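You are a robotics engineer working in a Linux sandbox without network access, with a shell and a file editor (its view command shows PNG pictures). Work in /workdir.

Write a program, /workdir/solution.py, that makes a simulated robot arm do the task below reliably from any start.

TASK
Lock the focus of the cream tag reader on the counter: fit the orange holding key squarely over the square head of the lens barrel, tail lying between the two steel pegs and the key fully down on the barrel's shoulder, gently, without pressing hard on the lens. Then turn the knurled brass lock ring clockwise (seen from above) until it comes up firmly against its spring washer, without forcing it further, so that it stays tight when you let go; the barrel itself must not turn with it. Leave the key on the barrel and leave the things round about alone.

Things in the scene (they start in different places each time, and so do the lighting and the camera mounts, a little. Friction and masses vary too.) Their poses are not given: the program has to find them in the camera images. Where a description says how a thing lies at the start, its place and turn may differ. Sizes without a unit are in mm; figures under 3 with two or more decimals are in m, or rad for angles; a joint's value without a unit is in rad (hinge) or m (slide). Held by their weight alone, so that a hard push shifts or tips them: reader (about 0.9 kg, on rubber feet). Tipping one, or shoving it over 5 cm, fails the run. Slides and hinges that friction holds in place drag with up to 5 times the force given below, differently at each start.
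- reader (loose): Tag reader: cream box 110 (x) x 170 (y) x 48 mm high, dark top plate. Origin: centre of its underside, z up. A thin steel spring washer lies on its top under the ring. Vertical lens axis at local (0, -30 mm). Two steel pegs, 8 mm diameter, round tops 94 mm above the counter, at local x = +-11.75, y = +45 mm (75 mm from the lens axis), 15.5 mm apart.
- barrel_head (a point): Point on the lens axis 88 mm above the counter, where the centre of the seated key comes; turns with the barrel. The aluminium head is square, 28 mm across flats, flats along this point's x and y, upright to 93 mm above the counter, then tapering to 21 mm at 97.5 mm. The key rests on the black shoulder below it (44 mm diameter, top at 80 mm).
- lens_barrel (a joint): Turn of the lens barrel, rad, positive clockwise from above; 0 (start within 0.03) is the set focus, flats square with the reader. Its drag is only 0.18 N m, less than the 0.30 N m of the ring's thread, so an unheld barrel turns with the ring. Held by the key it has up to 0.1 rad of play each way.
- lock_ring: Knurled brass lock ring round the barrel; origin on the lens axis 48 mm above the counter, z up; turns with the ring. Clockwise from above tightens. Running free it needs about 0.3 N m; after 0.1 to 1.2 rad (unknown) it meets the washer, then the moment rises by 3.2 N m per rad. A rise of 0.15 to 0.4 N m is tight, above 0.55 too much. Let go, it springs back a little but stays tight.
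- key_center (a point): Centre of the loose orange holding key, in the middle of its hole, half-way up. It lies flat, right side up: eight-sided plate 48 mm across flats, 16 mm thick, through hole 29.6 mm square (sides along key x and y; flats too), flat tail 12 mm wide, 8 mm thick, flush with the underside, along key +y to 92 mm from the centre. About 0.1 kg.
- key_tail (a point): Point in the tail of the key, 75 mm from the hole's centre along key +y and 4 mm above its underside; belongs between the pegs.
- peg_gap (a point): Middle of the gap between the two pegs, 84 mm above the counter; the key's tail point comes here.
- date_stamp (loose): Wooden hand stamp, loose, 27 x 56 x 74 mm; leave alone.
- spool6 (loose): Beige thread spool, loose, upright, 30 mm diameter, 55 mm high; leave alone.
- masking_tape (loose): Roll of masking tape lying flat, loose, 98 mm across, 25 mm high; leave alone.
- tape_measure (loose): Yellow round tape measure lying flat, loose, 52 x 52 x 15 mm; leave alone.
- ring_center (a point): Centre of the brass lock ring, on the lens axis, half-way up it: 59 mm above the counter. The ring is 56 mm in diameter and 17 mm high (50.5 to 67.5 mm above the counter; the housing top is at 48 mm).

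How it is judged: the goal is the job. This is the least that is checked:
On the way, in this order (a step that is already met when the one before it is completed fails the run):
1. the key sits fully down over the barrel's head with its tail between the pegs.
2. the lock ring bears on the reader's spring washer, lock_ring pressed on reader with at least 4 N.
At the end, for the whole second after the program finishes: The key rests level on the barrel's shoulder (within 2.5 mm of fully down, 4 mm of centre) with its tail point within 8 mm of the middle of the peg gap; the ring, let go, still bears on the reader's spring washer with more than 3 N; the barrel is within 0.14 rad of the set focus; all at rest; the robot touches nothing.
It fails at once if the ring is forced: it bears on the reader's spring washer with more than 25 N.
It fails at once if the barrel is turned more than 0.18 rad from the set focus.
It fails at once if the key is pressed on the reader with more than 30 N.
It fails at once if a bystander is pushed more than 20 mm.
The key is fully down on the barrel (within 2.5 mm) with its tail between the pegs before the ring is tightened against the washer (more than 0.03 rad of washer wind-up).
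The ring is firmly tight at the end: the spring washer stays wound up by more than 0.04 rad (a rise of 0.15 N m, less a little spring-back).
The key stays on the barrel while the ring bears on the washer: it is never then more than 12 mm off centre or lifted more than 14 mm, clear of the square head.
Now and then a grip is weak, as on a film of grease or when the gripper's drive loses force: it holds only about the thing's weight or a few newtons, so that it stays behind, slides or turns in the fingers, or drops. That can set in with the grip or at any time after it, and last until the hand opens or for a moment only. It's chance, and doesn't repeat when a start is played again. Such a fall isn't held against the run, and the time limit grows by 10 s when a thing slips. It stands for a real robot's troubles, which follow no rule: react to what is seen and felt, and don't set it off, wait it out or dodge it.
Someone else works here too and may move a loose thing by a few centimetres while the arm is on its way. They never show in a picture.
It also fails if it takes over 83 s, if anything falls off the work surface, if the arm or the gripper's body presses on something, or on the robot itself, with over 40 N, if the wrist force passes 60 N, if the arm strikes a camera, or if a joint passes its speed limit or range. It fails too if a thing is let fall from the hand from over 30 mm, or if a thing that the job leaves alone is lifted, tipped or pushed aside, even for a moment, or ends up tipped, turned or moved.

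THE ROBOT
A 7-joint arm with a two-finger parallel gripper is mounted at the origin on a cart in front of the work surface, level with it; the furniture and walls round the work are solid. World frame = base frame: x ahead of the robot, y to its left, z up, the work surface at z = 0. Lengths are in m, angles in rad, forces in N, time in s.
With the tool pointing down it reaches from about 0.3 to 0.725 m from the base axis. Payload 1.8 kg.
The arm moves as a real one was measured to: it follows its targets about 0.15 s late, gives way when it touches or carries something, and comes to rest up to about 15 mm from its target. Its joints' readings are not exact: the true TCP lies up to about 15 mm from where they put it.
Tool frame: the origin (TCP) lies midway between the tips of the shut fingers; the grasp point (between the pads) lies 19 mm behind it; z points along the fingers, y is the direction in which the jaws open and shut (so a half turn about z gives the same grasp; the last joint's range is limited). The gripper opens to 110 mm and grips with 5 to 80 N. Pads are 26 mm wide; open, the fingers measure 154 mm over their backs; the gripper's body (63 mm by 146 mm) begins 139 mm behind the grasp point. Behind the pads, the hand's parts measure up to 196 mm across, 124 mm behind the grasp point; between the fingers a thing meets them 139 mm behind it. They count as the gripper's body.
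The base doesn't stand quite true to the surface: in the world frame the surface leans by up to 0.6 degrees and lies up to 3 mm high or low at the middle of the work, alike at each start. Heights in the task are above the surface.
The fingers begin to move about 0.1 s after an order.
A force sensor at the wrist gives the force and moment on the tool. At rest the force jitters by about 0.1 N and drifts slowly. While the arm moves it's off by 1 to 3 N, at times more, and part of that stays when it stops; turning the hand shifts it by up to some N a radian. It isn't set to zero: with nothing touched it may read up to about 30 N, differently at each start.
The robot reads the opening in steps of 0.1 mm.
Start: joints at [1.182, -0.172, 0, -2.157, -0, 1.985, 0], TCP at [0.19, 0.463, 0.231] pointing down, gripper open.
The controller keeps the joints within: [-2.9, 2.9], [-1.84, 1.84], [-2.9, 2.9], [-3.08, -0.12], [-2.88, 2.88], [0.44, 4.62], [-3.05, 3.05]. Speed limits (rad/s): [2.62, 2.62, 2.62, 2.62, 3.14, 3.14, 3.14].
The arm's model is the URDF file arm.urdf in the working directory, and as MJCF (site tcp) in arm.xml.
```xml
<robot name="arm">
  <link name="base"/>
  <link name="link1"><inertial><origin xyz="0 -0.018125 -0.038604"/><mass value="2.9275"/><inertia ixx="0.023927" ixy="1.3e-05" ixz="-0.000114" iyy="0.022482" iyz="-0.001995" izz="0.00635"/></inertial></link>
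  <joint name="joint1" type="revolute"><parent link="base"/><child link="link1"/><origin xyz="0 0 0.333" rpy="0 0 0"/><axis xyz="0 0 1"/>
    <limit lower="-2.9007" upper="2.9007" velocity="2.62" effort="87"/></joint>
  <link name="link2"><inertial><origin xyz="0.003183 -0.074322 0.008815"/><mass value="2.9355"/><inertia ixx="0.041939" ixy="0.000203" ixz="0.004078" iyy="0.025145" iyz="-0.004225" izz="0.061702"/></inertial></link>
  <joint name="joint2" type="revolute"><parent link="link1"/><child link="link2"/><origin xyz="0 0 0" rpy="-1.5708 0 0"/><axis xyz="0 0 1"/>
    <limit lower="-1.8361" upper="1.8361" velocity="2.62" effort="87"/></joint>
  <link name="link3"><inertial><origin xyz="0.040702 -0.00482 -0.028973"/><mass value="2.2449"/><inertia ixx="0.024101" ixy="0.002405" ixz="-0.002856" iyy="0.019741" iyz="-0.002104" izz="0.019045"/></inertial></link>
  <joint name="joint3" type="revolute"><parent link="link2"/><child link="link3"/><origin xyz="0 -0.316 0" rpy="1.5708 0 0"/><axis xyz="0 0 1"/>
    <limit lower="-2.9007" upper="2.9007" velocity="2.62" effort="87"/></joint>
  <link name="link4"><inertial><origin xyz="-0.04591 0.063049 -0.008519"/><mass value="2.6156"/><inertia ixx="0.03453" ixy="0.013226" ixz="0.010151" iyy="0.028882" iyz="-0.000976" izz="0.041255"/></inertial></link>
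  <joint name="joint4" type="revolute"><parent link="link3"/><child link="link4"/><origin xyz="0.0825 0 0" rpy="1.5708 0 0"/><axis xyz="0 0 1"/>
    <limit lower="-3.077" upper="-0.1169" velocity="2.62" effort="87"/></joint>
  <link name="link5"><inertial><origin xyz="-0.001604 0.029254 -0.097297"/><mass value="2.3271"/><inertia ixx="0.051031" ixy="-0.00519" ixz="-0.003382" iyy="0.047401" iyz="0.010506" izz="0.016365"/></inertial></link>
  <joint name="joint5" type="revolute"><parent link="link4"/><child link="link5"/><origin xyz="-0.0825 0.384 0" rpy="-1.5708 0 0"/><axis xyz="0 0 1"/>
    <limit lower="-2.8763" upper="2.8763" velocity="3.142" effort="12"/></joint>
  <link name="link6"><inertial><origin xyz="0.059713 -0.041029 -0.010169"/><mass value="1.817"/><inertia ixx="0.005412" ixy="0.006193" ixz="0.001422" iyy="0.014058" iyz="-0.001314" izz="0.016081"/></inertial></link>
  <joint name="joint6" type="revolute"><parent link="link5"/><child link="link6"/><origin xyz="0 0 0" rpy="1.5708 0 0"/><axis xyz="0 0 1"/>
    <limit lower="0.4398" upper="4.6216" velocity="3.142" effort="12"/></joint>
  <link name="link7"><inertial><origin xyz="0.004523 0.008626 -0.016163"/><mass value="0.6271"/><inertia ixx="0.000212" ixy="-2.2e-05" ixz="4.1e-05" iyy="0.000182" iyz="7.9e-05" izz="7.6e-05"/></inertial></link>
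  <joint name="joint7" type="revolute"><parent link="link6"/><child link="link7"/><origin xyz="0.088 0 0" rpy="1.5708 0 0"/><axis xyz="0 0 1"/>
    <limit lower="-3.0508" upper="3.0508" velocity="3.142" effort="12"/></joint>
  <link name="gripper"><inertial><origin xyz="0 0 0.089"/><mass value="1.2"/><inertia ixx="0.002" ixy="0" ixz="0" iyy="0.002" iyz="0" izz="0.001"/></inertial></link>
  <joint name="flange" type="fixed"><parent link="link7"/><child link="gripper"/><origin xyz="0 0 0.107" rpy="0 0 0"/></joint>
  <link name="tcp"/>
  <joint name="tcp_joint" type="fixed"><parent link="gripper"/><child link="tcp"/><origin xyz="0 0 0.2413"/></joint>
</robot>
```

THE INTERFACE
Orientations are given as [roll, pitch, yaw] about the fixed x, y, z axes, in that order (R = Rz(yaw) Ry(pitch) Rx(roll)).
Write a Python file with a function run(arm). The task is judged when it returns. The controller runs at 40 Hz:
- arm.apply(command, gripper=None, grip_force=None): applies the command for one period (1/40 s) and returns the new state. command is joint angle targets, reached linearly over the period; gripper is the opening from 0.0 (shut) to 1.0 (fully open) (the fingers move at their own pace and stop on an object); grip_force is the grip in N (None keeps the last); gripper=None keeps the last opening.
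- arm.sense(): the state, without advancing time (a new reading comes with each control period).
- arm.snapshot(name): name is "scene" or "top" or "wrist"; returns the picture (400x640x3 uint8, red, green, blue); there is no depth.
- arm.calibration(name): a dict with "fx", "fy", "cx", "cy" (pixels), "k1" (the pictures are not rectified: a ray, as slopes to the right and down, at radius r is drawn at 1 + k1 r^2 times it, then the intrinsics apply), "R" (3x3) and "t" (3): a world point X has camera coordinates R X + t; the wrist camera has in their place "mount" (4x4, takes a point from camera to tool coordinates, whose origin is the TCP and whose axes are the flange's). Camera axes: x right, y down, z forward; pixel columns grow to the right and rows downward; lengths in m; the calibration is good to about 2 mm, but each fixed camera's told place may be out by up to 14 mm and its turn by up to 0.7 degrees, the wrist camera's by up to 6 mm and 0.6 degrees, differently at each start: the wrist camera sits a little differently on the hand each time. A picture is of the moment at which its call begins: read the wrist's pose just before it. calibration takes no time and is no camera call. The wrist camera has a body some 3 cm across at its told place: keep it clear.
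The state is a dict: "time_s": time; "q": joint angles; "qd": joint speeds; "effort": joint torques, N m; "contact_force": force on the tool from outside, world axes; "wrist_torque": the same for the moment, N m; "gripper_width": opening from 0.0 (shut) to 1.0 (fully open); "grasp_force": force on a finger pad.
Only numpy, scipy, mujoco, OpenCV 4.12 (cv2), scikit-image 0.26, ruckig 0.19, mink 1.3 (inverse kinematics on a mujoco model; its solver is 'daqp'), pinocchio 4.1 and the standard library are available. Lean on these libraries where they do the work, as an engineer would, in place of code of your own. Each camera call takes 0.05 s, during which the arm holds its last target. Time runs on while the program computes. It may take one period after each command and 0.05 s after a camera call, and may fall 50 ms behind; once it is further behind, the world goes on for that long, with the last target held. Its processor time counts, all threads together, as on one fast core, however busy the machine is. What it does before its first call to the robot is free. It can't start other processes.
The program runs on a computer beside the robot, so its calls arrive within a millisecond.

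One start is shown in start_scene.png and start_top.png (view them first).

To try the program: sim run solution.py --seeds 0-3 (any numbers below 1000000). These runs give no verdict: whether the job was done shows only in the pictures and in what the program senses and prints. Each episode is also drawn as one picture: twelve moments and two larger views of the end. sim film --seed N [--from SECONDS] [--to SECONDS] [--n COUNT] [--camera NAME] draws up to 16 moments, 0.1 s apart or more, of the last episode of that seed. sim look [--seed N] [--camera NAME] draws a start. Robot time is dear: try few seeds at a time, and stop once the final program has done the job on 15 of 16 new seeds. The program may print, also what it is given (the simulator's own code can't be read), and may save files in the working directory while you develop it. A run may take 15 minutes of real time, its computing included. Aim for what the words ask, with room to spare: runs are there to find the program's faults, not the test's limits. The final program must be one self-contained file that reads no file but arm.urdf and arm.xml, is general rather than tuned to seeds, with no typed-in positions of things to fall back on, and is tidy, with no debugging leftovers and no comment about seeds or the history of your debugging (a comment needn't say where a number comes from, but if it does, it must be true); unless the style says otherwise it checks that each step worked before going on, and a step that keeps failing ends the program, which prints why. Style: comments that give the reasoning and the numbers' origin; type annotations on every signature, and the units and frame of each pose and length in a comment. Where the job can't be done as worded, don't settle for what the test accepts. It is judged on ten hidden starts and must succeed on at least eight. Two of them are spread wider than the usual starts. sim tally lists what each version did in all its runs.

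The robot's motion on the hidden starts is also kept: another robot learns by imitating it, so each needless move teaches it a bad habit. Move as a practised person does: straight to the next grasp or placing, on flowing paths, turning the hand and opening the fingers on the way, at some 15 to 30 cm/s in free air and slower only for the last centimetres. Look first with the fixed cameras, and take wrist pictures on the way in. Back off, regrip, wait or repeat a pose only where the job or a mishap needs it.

View /workdir/start_scene.png

View /workdir/start_top.png

```bash
cd /workdir; ls -la; cat arm.xml; sim --help; nproc; python --version; pip list 2>/dev/null
```

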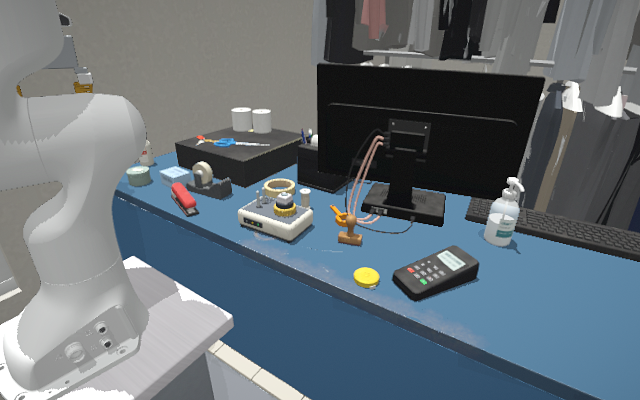

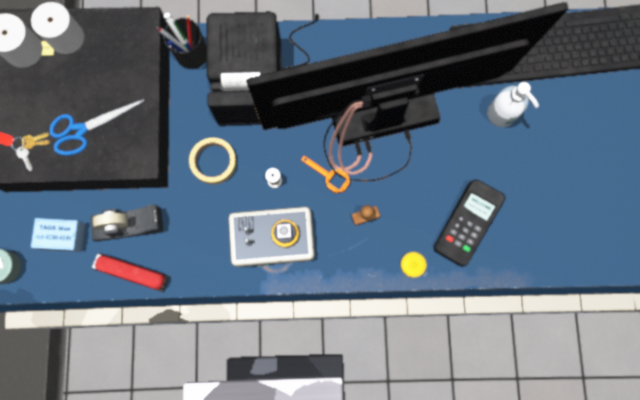

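```text
total 640
drwxr-xr-x  3 agent agent   4096 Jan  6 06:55 .
drwxr-xr-x 23 root  root    4096 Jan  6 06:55 ..
-rw-r--r--  1 agent agent   3548 Jan  1  1970 arm.urdf
-rw-r--r--  1 agent agent   2520 Jan  1  1970 arm.xml
drwxr-xr-x  2 agent agent   4096 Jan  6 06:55 pics
-rw-r--r--  1 agent agent 324207 Jan  1  1970 start_scene.png
-rw-r--r--  1 agent agent 304728 Jan  1  1970 start_top.png
<mujoco model="arm">
  <compiler angle="radian" eulerseq="XYZ"/>
  <worldbody>
    <body name="link1" pos="0 0 0.333" euler="0 0 0">
      <joint name="joint1" axis="0 0 1" range="-2.9007 2.9007" armature="0.178"/>
      <inertial pos="0 -0.018125 -0.038604" mass="2.9275" fullinertia="0.023927 0.022482 0.00635 1.3e-05 -0.000114 -0.001995"/>
      <body name="link2" pos="0 0 0" euler="-1.5708 0 0">
        <joint name="joint2" axis="0 0 1" range="-1.8361 1.8361" armature="0.224"/>
        <inertial pos="0.003183 -0.074322 0.008815" mass="2.9355" fullinertia="0.041939 0.025145 0.061702 0.000203 0.004078 -0.004225"/>
        <body name="link3" pos="0 -0.316 0" euler="1.5708 0 0">
          <joint name="joint3" axis="0 0 1" range="-2.9007 2.9007" armature="0.163"/>
          <inertial pos="0.040702 -0.00482 -0.028973" mass="2.2449" fullinertia="0.024101 0.019741 0.019045 0.002405 -0.002856 -0.002104"/>
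          <body name="link4" pos="0.0825 0 0" euler="1.5708 0 0">
            <joint name="joint4" axis="0 0 1" range="-3.077 -0.1169" armature="0.0147"/>
            <inertial pos="-0.04591 0.063049 -0.008519" mass="2.6156" fullinertia="0.03453 0.028882 0.041255 0.013226 0.010151 -0.000976"/>
            <body name="link5" pos="-0.0825 0.384 0" euler="-1.5708 0 0">
              <joint name="joint5" axis="0 0 1" range="-2.8763 2.8763" armature="0.0793"/>
              <inertial pos="-0.001604 0.029254 -0.097297" mass="2.3271" fullinertia="0.051031 0.047401 0.016365 -0.00519 -0.003382 0.010506"/>
              <body name="link6" pos="0 0 0" euler="1.5708 0 0">
                <joint name="joint6" axis="0 0 1" range="0.4398 4.6216" armature="0.0414"/>
                <inertial pos="0.059713 -0.041029 -0.010169" mass="1.817" fullinertia="0.005412 0.014058 0.016081 0.006193 0.001422 -0.001314"/>
                <body name="link7" pos="0.088 0 0" euler="1.5708 0 0">
                  <joint name="joint7" axis="0 0 1" range="-3.0508 3.0508" armature="0.0268"/>
                  <inertial pos="0.004523 0.008626 -0.016163" mass="0.6271" fullinertia="0.000212 0.000182 7.6e-05 -2.2e-05 4.1e-05 7.9e-05"/>
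                  <body name="gripper" pos="0 0 0.107" euler="0 0 0">
                    <inertial pos="0 0 0.089" mass="1.2" diaginertia="0.002 0.002 0.001"/>
                    <site name="tcp" pos="0 0 0.2413"/>
                  </body>
                </body>
              </body>
            </body>
          </body>
        </body>
      </body>
    </body>
  </worldbody>
</mujoco>usage: sim [-h] {run,look,film,tally} ...

positional arguments:
  {run,look,film,tally}

options:
  -h, --help            show this help message and exit
4
Python 3.13.15
```

```bash
cd /workdir; for c in run look film tally; do sim $c --help; done; sim look --seed 1; sim look --seed 1 --camera wrist; ls pics
```

```text
usage: sim run [-h] [--seeds SEEDS] [--film] program

positional arguments:
  program

options:
  -h, --help     show this help message and exit
  --seeds SEEDS
  --film
usage: sim look [-h] [--seed SEED] [--camera CAMERA]

options:
  -h, --help       show this help message and exit
  --seed SEED
  --camera CAMERA
usage: sim film [-h] [--seed SEED] [--from START] [--to STOP] [--n N]
                [--camera CAMERA]

options:
  -h, --help       show this help message and exit
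  --seed SEED
  --from START
  --to STOP
  --n N
  --camera CAMERA
usage: sim tally [-h] [program]

positional arguments:
  program

options:
  -h, --help  show this help message and exit
picture: /workdir/pics/look_1.png
picture: /workdir/pics/look_2.png
look_1.png
look_2.png
```

View /workdir/pics/look_1.png

View /workdir/pics/look_2.png

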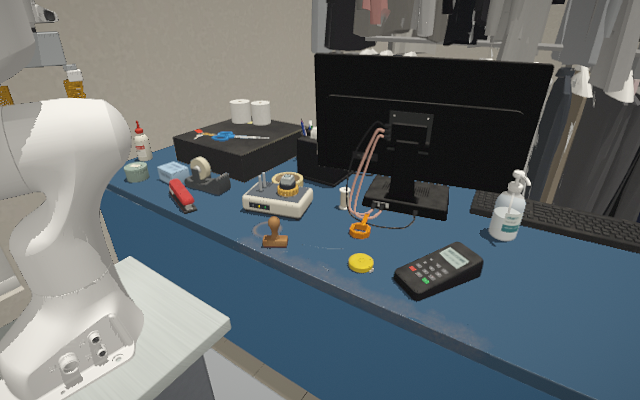

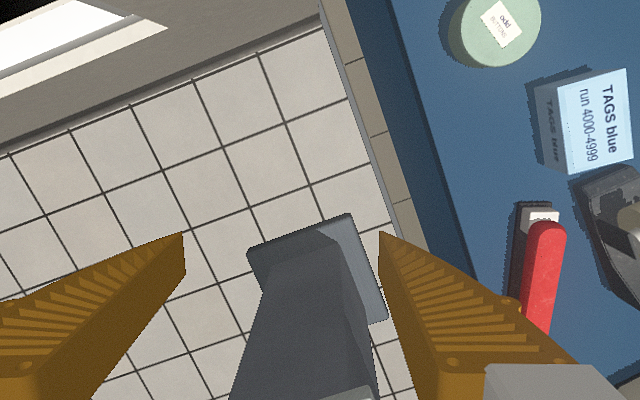

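```bash
cd /workdir; mkdir -p dev data; for s in 2 3 4 5 6 7 8 9 10 11 12 13; do p=$(sim look --seed $s --camera top | awk '{print $2}'); cp $p data/looktop_$s.png; done
python - <<'E'
import cv2,numpy as np
ims=[cv2.resize(cv2.imread(f'data/looktop_{s}.png')[60:330,150:510],None,fx=1.35,fy=1.35) for s in range(2,14)]
cv2.imwrite('pics/m.png',np.vstack([np.hstack(ims[i:i+4]) for i in (0,4,8)]))
E
cat > dev/probe0.py <<'E'
import numpy as np, pickle, time
def run(arm):
    np.set_printoptions(precision=4,suppress=True)
    d={}
    for n in ('top','scene','wrist'):
        d[n]=(arm.snapshot(n),arm.calibration(n)); print(n,d[n][1])
    print(arm.sense())
    pickle.dump(d,open('data/p0.pkl','wb'))
E
sim run dev/probe0.py --seeds 0
```

View /workdir/pics/m.png

```text
seed 0: ran (1.45 s)
  peaks (forces smoothed over 0.04 s; joint_speed as a share of its limit): {'wrist_N': 0.03, 'joint_speed': 0.0}
  printed:
    top {'fx': 661.4982272495739, 'fy': 661.4982272495739, 'cx': 319.6043723125109, 'cy': 198.78917973388988, 'k1': 0.08502766836447753, 'R': array([[-0.0031, -1.    ,  0.0011],
           [-0.9854,  0.0029, -0.1701],
           [ 0.1701, -0.0016, -0.9854]]), 't': array([-0.1049,  0.5153,  1.3114])}
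    scene {'fx': 340.37594331776444, 'fy': 340.37594331776444, 'cx': 318.28639471701223, 'cy': 192.84438820991465, 'k1': -0.045252268557757026, 'R': array([[ 0.5401, -0.8407, -0.0389],
           [-0.4115, -0.2235, -0.8836],
           [ 0.7341,  0.4932, -0.4667]]), 't': array([-0.3744,  0.2399,  0.5906])}
    wrist {'fx': 411.48331329363936, 'fy': 411.48331329363936, 'cx': 322.34636184568717, 'cy': 202.26193237428532, 'k1': 0.03277851880846599, 'mount': array([[ 0.0003, -0.968 , -0.2511,  0.0837],
           [ 1.    ,  0.0002,  0.0006,  0.0187],
           [-0.0006, -0.2511,  0.968 , -0.2223],
           [ 0.    ,  0.    ,  0.    ,  1.    ]])}
    {'time_s': 0.15, 'q': array([ 1.182 , -0.1727, -0.    , -2.1595, -0.    ,  1.9854,  0.0001]), 'qd': array([-0.0019,  0.0005,  0.0008, -0.0005,  0.0027,  0.003 , -0.0009]), 'effort': array([ -0.1241, -27.1167,  -0.3664,  25.6084,   0.7349,   2.7175,
            -0.0444]), 'contact_force': array([  5.7239,  10.9397, -18.2751]), 'wrist_torque': array([ 0.2709, -0.358 , -0.1266]), 'grasp_force': 0.0, 'gripper_width': 1.000398190045249}
1 run
```

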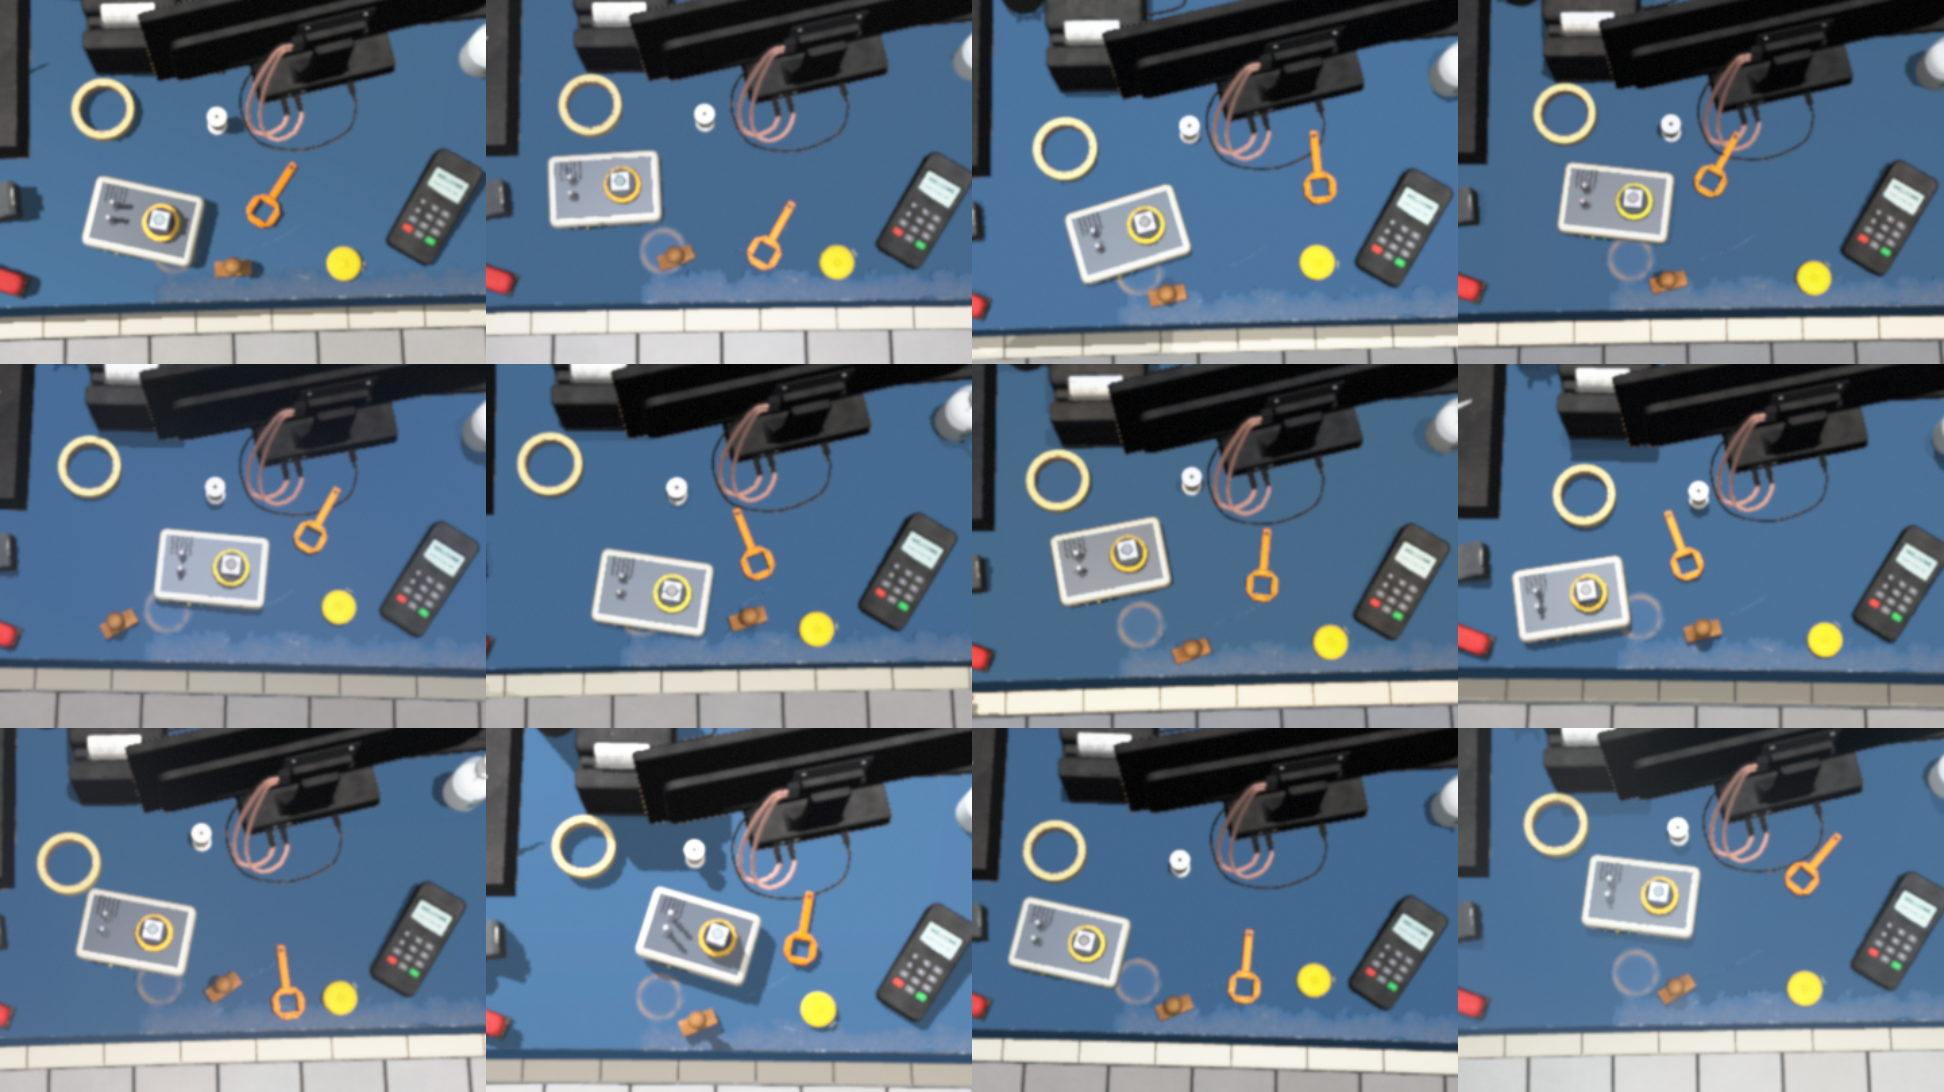

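```bash
cd /workdir; python - <<'E'
import cv2,numpy as np,pickle
d=pickle.load(open('data/p0.pkl','rb'))
w=d['wrist'][0][:,:,::-1]
cv2.imwrite('pics/a.png',np.vstack([cv2.resize(w[200:400,0:480],None,fx=3,fy=3,interpolation=cv2.INTER_CUBIC),np.hstack([cv2.resize(d['top'][0][140:280,210:390,::-1],None,fx=4,fy=4,interpolation=cv2.INTER_CUBIC),cv2.resize(d['scene'][0][140:280,210:390,::-1],None,fx=4,fy=4,interpolation=cv2.INTER_CUBIC)])]))
def ray(c,u,v):
    x=np.array([(u-c['cx'])/c['fx'],(v-c['cy'])/c['fy']]);y=x.copy()
    for _ in range(9): y=x/(1+c['k1']*y@y)
    return -c['R'].T@c['t'],c['R'].T@np.r_[y,1]
def tri(a,b):
    o1,d1=ray(d['top'][1],*a);o2,d2=ray(d['scene'][1],*b)
    s=np.linalg.lstsq(np.c_[d1,-d2],o2-o1,rcond=None)[0];print((o1+s[0]*d1).round(3),(o2+s[1]*d2).round(3))
tri((250,80),(317,65));tri((566,6),(543,77));tri((338,180),(342,217));tri((284,231),(284,197));tri((263,127),(320,160));tri((345,172),(356,222));tri((358,103),(381,139));tri((400,90),(408,125))
print(ray(d['scene'][1],320,200))
E
```

View /workdir/pics/a.png

```text
[0.659 0.007 0.348] [ 0.678 -0.022  0.352]
[ 0.794 -0.52   0.322] [ 0.796 -0.551  0.336]
[ 0.57  -0.147 -0.035] [ 0.575 -0.154 -0.034]
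[ 0.447 -0.035  0.057] [ 0.459 -0.048  0.058]
[0.66  0.009 0.071] [ 0.679 -0.019  0.074]
[ 0.594 -0.163 -0.062] [ 0.605 -0.182 -0.059]
[ 0.681 -0.18   0.159] [ 0.695 -0.209  0.166]
[ 0.69  -0.255  0.206] [ 0.7   -0.279  0.213]
(array([-0.13268209, -0.55245466,  0.47299992]), array([ 0.7281974 ,  0.48429273, -0.48544455]))
```

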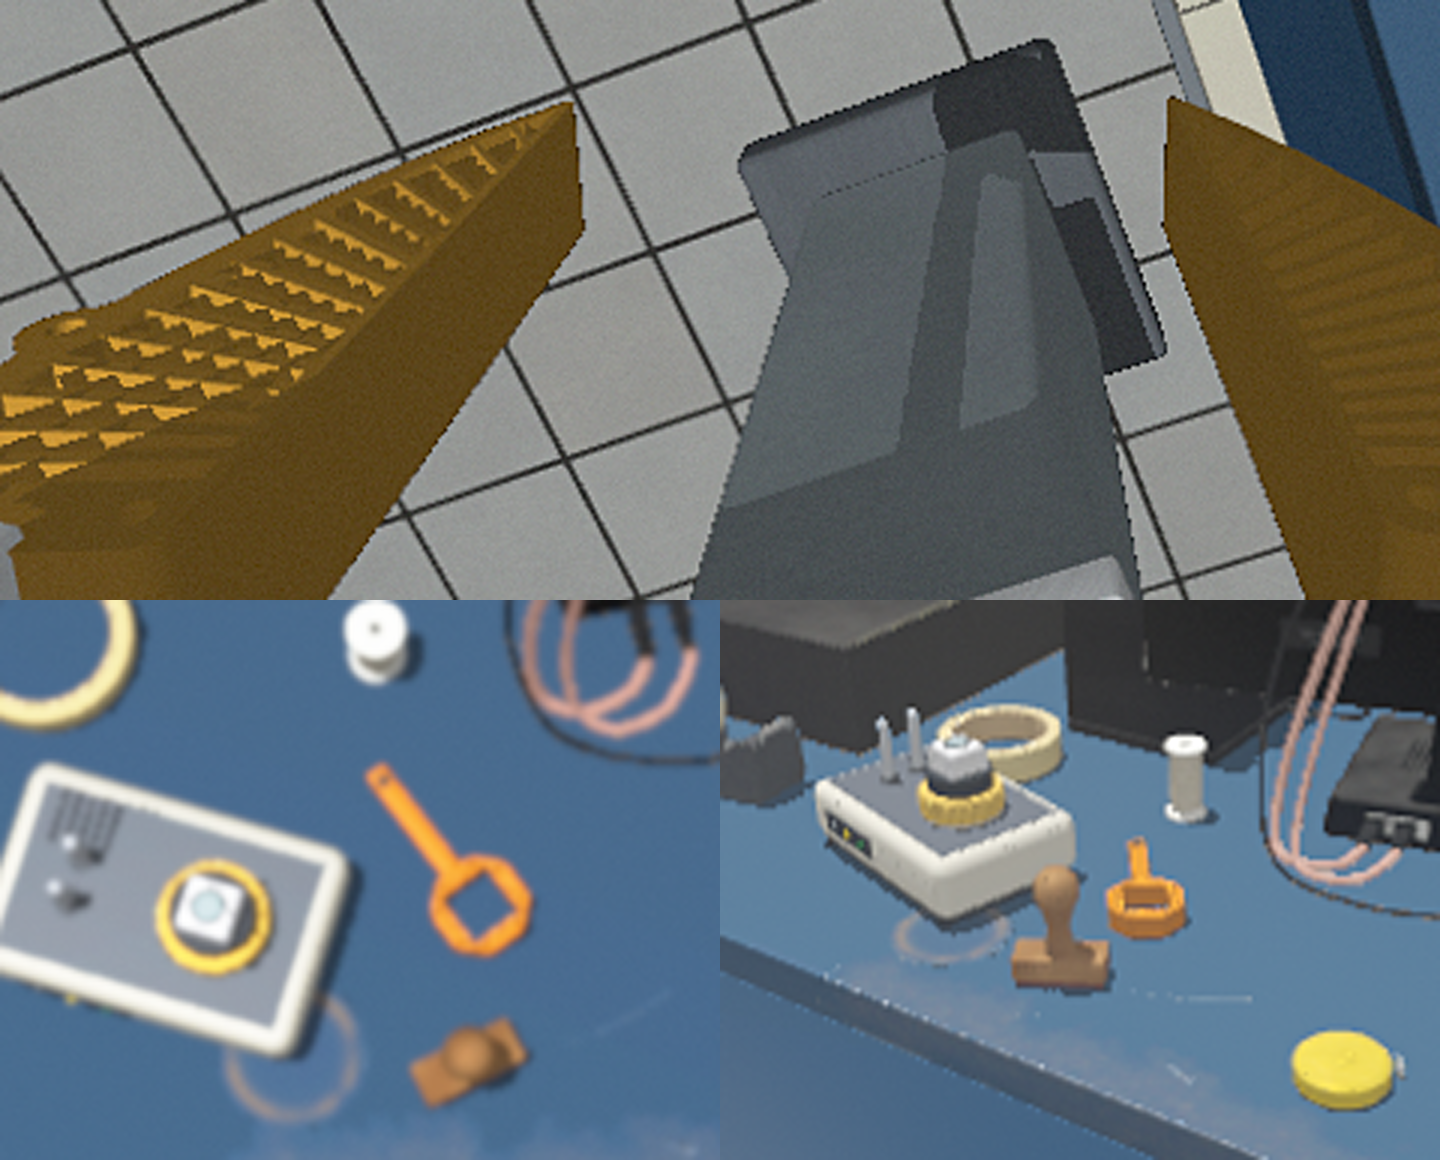

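```bash
cd /workdir; cat > dev/base.py <<'E'
import numpy as np, cv2, mujoco, mink, pickle, time
from ruckig import Ruckig, InputParameter, OutputParameter, Result
from scipy.spatial.transform import Rotation as Rot
DT=1/40
model=mujoco.MjModel.from_xml_path('arm.xml'); data=mujoco.MjData(model)
def fk(q):
    data.qpos[:]=q; mujoco.mj_kinematics(model,data)
    T=np.eye(4);T[:3,:3]=data.site_xmat[0].reshape(3,3);T[:3,3]=data.site_xpos[0];return T
def tool(p):
    T=np.eye(4);T[:3,:3]=Rot.from_euler('xyz',[np.pi,-p[4],p[3]]).as_matrix();T[:3,3]=p[:3];return T
def back(c,uv,z):
    x=np.array([(uv[0]-c['cx'])/c['fx'],(uv[1]-c['cy'])/c['fy']]);y=x.copy()
    for _ in range(9): y=x/(1+c['k1']*y@y)
    o=-c['R'].T@c['t'];d=c['R'].T@np.r_[y,1];return o+d*(z-o[2])/d[2]
E
cat dev/base.py - > dev/probe1.py <<'E'
def run(arm):
    log=[];pics=[]
    s=arm.sense();q0=s['q'].copy()
    cal={n:arm.calibration(n) for n in('top','wrist')}
    def snap(n='wrist'):
        s=arm.sense();pics.append((n,s,arm.snapshot(n)))
    snap('top');snap()
    key=back(cal['top'],(330,191),.016);tail=back(cal['top'],(304,157),.008);ky=np.arctan2(*(tail-key)[1::-1])
    ring=back(cal['top'],(263.5,219),.067);ry=np.pi/2-.29
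    print(key,ky,ring)
    cfg=mink.Configuration(model);cfg.update(q0)
    ft=mink.FrameTask('tcp','site',1.,.3,lm_damping=1e-6);pt=mink.PostureTask(model,np.array([0,0,.01,0,0,0,0]));pt.set_target(q0)
    otg=Ruckig(5,DT);i=InputParameter(5);o=OutputParameter(5)
    T=fk(q0);i.current_position=[*T[:3,3],np.arctan2(T[1,0],T[0,0]),0]
    i.max_acceleration=[.6,.6,.6,3,2];i.max_jerk=[4,4,4,20,20]
    st=dict(I=np.zeros(7),hist=[q0]*8)
    def go(p,v=.28,hold=0,ki=0,g=None,every=0,w=1.2):
        i.target_position=list(p);i.max_velocity=[v,v,v,w,.6];n=0;h=0
        while True:
            r=otg.update(i,o);o.pass_to_input(i)
            ft.set_target(mink.SE3.from_matrix(tool(o.new_position)))
            for _ in range(2): cfg.integrate_inplace(mink.solve_ik(cfg,[ft,pt],DT,'daqp',1e-8),DT)
            q=cfg.q.copy();st['hist'].append(q)
            st['I']+=ki*DT*(st['hist'][-7]-arm.sense()['q'])
            s=arm.apply(q+st['I'],gripper=g);log.append((s,q,q+st['I'],np.array(o.new_position)));n+=1
            if every and n%every==0:snap()
            if r==Result.Finished:
                h+=1
                if h>hold*40:break
    go([*key[:2],.15,ky,.17],hold=.8,g=.6,every=20);snap()
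    go([*key[:2],.09,ky,.17],hold=1.5,ki=3);snap()
    go([*key[:2],.045,ky,.17],v=.05,hold=1,ki=3);snap()
    go([key[0]+.003,key[1],.045,ky,.17],v=.05,hold=1,ki=3);snap()
    go([key[0]+.003,key[1]+.003,.045,ky,.17],v=.05,hold=1,ki=3);snap()
    go([*key[:2],.16,ky,.17],ki=3);snap()
    go([*ring[:2],.16,ry,.17],hold=.5,ki=3,every=15);snap()
    go([*ring[:2],.125,ry,.17],hold=.5,ki=3);snap()
    go([*ring[:2],.125,ry+.7,0],hold=.5,ki=3);snap()
    go([*ring[:2],.125,ry-.7,0],hold=.5,ki=3,w=.5);snap()
    pickle.dump((cal,log,pics),open('data/p1.pkl','wb'))
E
sim run dev/probe1.py --seeds 0
python - <<'E'
import pickle,cv2,numpy as np
cal,log,pics=pickle.load(open('data/p1.pkl','rb'))
ims=[p[2][:,:,::-1] for p in pics[2:]];print(len(ims))
ims=ims[-15:]
cv2.imwrite('pics/a.png',np.vstack([np.hstack(ims[i:i+3]) for i in range(0,15,3)]))
E
python -c "import matplotlib"
```

View /workdir/pics/a.png

```text
seed 0: ran (22.21 s, 0.08 s of it while the program computed)
  peaks (forces smoothed over 0.04 s; joint_speed as a share of its limit): {'wrist_N': 2.55, 'joint_speed': 0.34}
  printed:
    [ 0.53631324 -0.12835569  0.016     ] 0.6294904179939166 [0.47026596 0.00602759 0.067     ]
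seed 0 drawn, picture: /workdir/pics/film_2_0.png
1 run
21
Traceback (most recent call last):
  File "<string>", line 1, in <module>
    import matplotlib
ModuleNotFoundError: No module named 'matplotlib'
```

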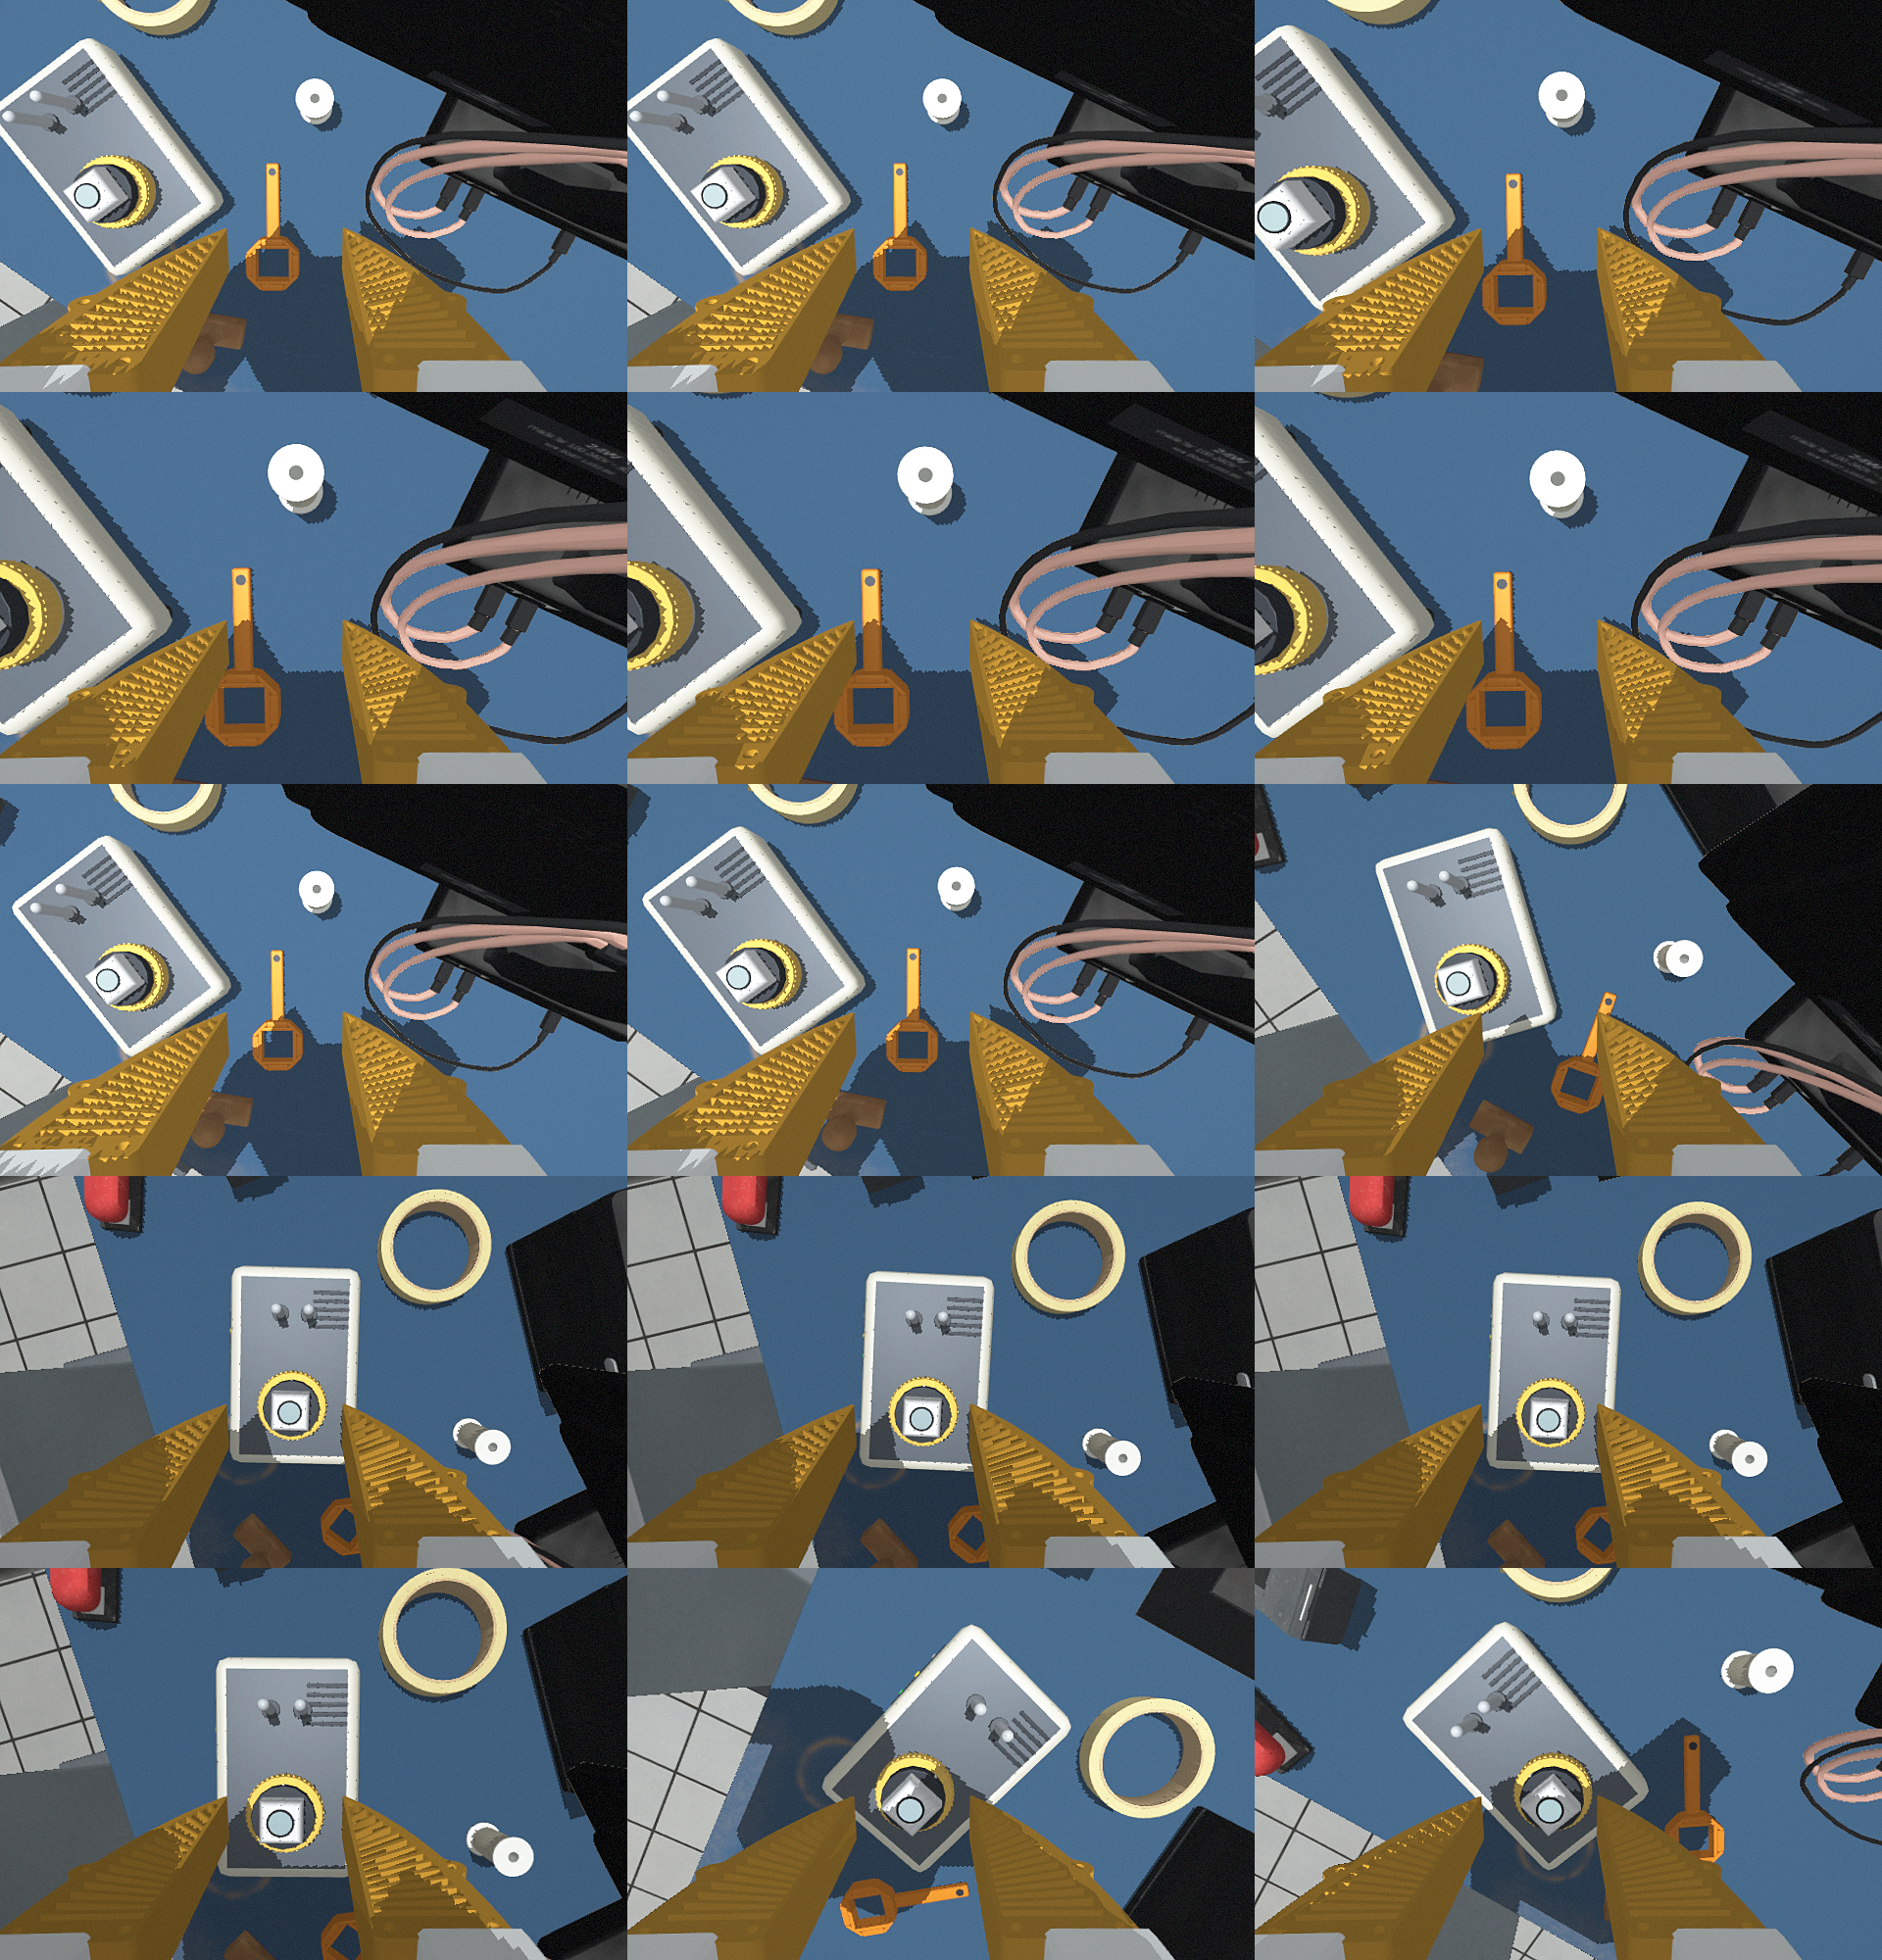

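```bash
cd /workdir; cat > dev/plot.py <<'E'
import cv2,numpy as np
def plot(t,panels,path='pics/p.png',W=1600,H=220):
    out=[];t=np.asarray(t)
    cols=[(0,0,220),(0,150,0),(220,0,0),(0,150,200),(200,0,200),(150,150,0),(0,0,0)]
    for name,Y in panels:
        Y=np.asarray(Y,float).reshape(len(t),-1);im=np.full((H,W,3),255,np.uint8);lo,hi=np.nanmin(Y),np.nanmax(Y)+1e-9
        X=(70+(t-t[0])/(t[-1]-t[0])*(W-80)).astype(int)
        for k in range(int(t[0])+1,int(t[-1])+1):
            x=int(70+(k-t[0])/(t[-1]-t[0])*(W-80));cv2.line(im,(x,0),(x,H),(225,)*3);cv2.putText(im,str(k),(x,H-3),0,.4,(0,0,0))
        for v in np.linspace(lo,hi,5):
            y=int(H-15-(v-lo)/(hi-lo)*(H-30));cv2.line(im,(70,y),(W,y),(225,)*3);cv2.putText(im,'%.3g'%v,(2,y+4),0,.4,(0,0,0))
        for j in range(Y.shape[1]): cv2.polylines(im,[np.c_[X,(H-15-(Y[:,j]-lo)/(hi-lo)*(H-30)).astype(int)]],False,cols[j%7],1,cv2.LINE_AA)
        cv2.putText(im,name,(80,14),0,.5,(0,0,0));out.append(im)
    cv2.imwrite(path,np.vstack(out))
E
PYTHONPATH=dev python - <<'E'
from base import *;from plot import plot
cal,log,pics=pickle.load(open('data/p1.pkl','rb'))
t=[l[0]['time_s'] for l in log];q=np.array([l[0]['q'] for l in log]);qr=np.array([l[1] for l in log]);qc=np.array([l[2] for l in log])
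P=np.array([fk(x)[:3,3] for x in q]);Pr=np.array([fk(x)[:3,3] for x in qr])
d=lambda a:np.r_[np.repeat(a[:1],6,0),a[:-6]]
plot(t,[('ref',Pr),('pos err mm vs delayed ref',1e3*(P-d(Pr))),('q-qcmd delayed mrad',1e3*(q-d(qc))),('q-qref delayed mrad',1e3*(q-d(qr))),('F',np.array([l[0]['contact_force']-log[0][0]['contact_force'] for l in log])),('M',np.array([l[0]['wrist_torque']-log[0][0]['wrist_torque'] for l in log])),('eff7',[l[0]['effort'][6] for l in log])])
z=lambda k,x,y:cv2.resize(pics[k][2][y:y+260,x:x+200,::-1],None,fx=4,fy=4,interpolation=cv2.INTER_NEAREST)
cv2.imwrite('pics/a.png',np.hstack([z(-10,170,140),z(-3,190,75)]))
E
```

View /workdir/pics/p.png

View /workdir/pics/a.png

```text
Traceback (most recent call last):
  File "<stdin>", line 1, in <module>
  File "/workdir/dev/base.py", line 1, in <module>
    import numpy as np, cv2, mujoco, mink, pickle, time
ModuleNotFoundError: No module named 'cv2'
```

```text
The path /workdir/pics/p.png does not exist. Please provide a valid path.
```

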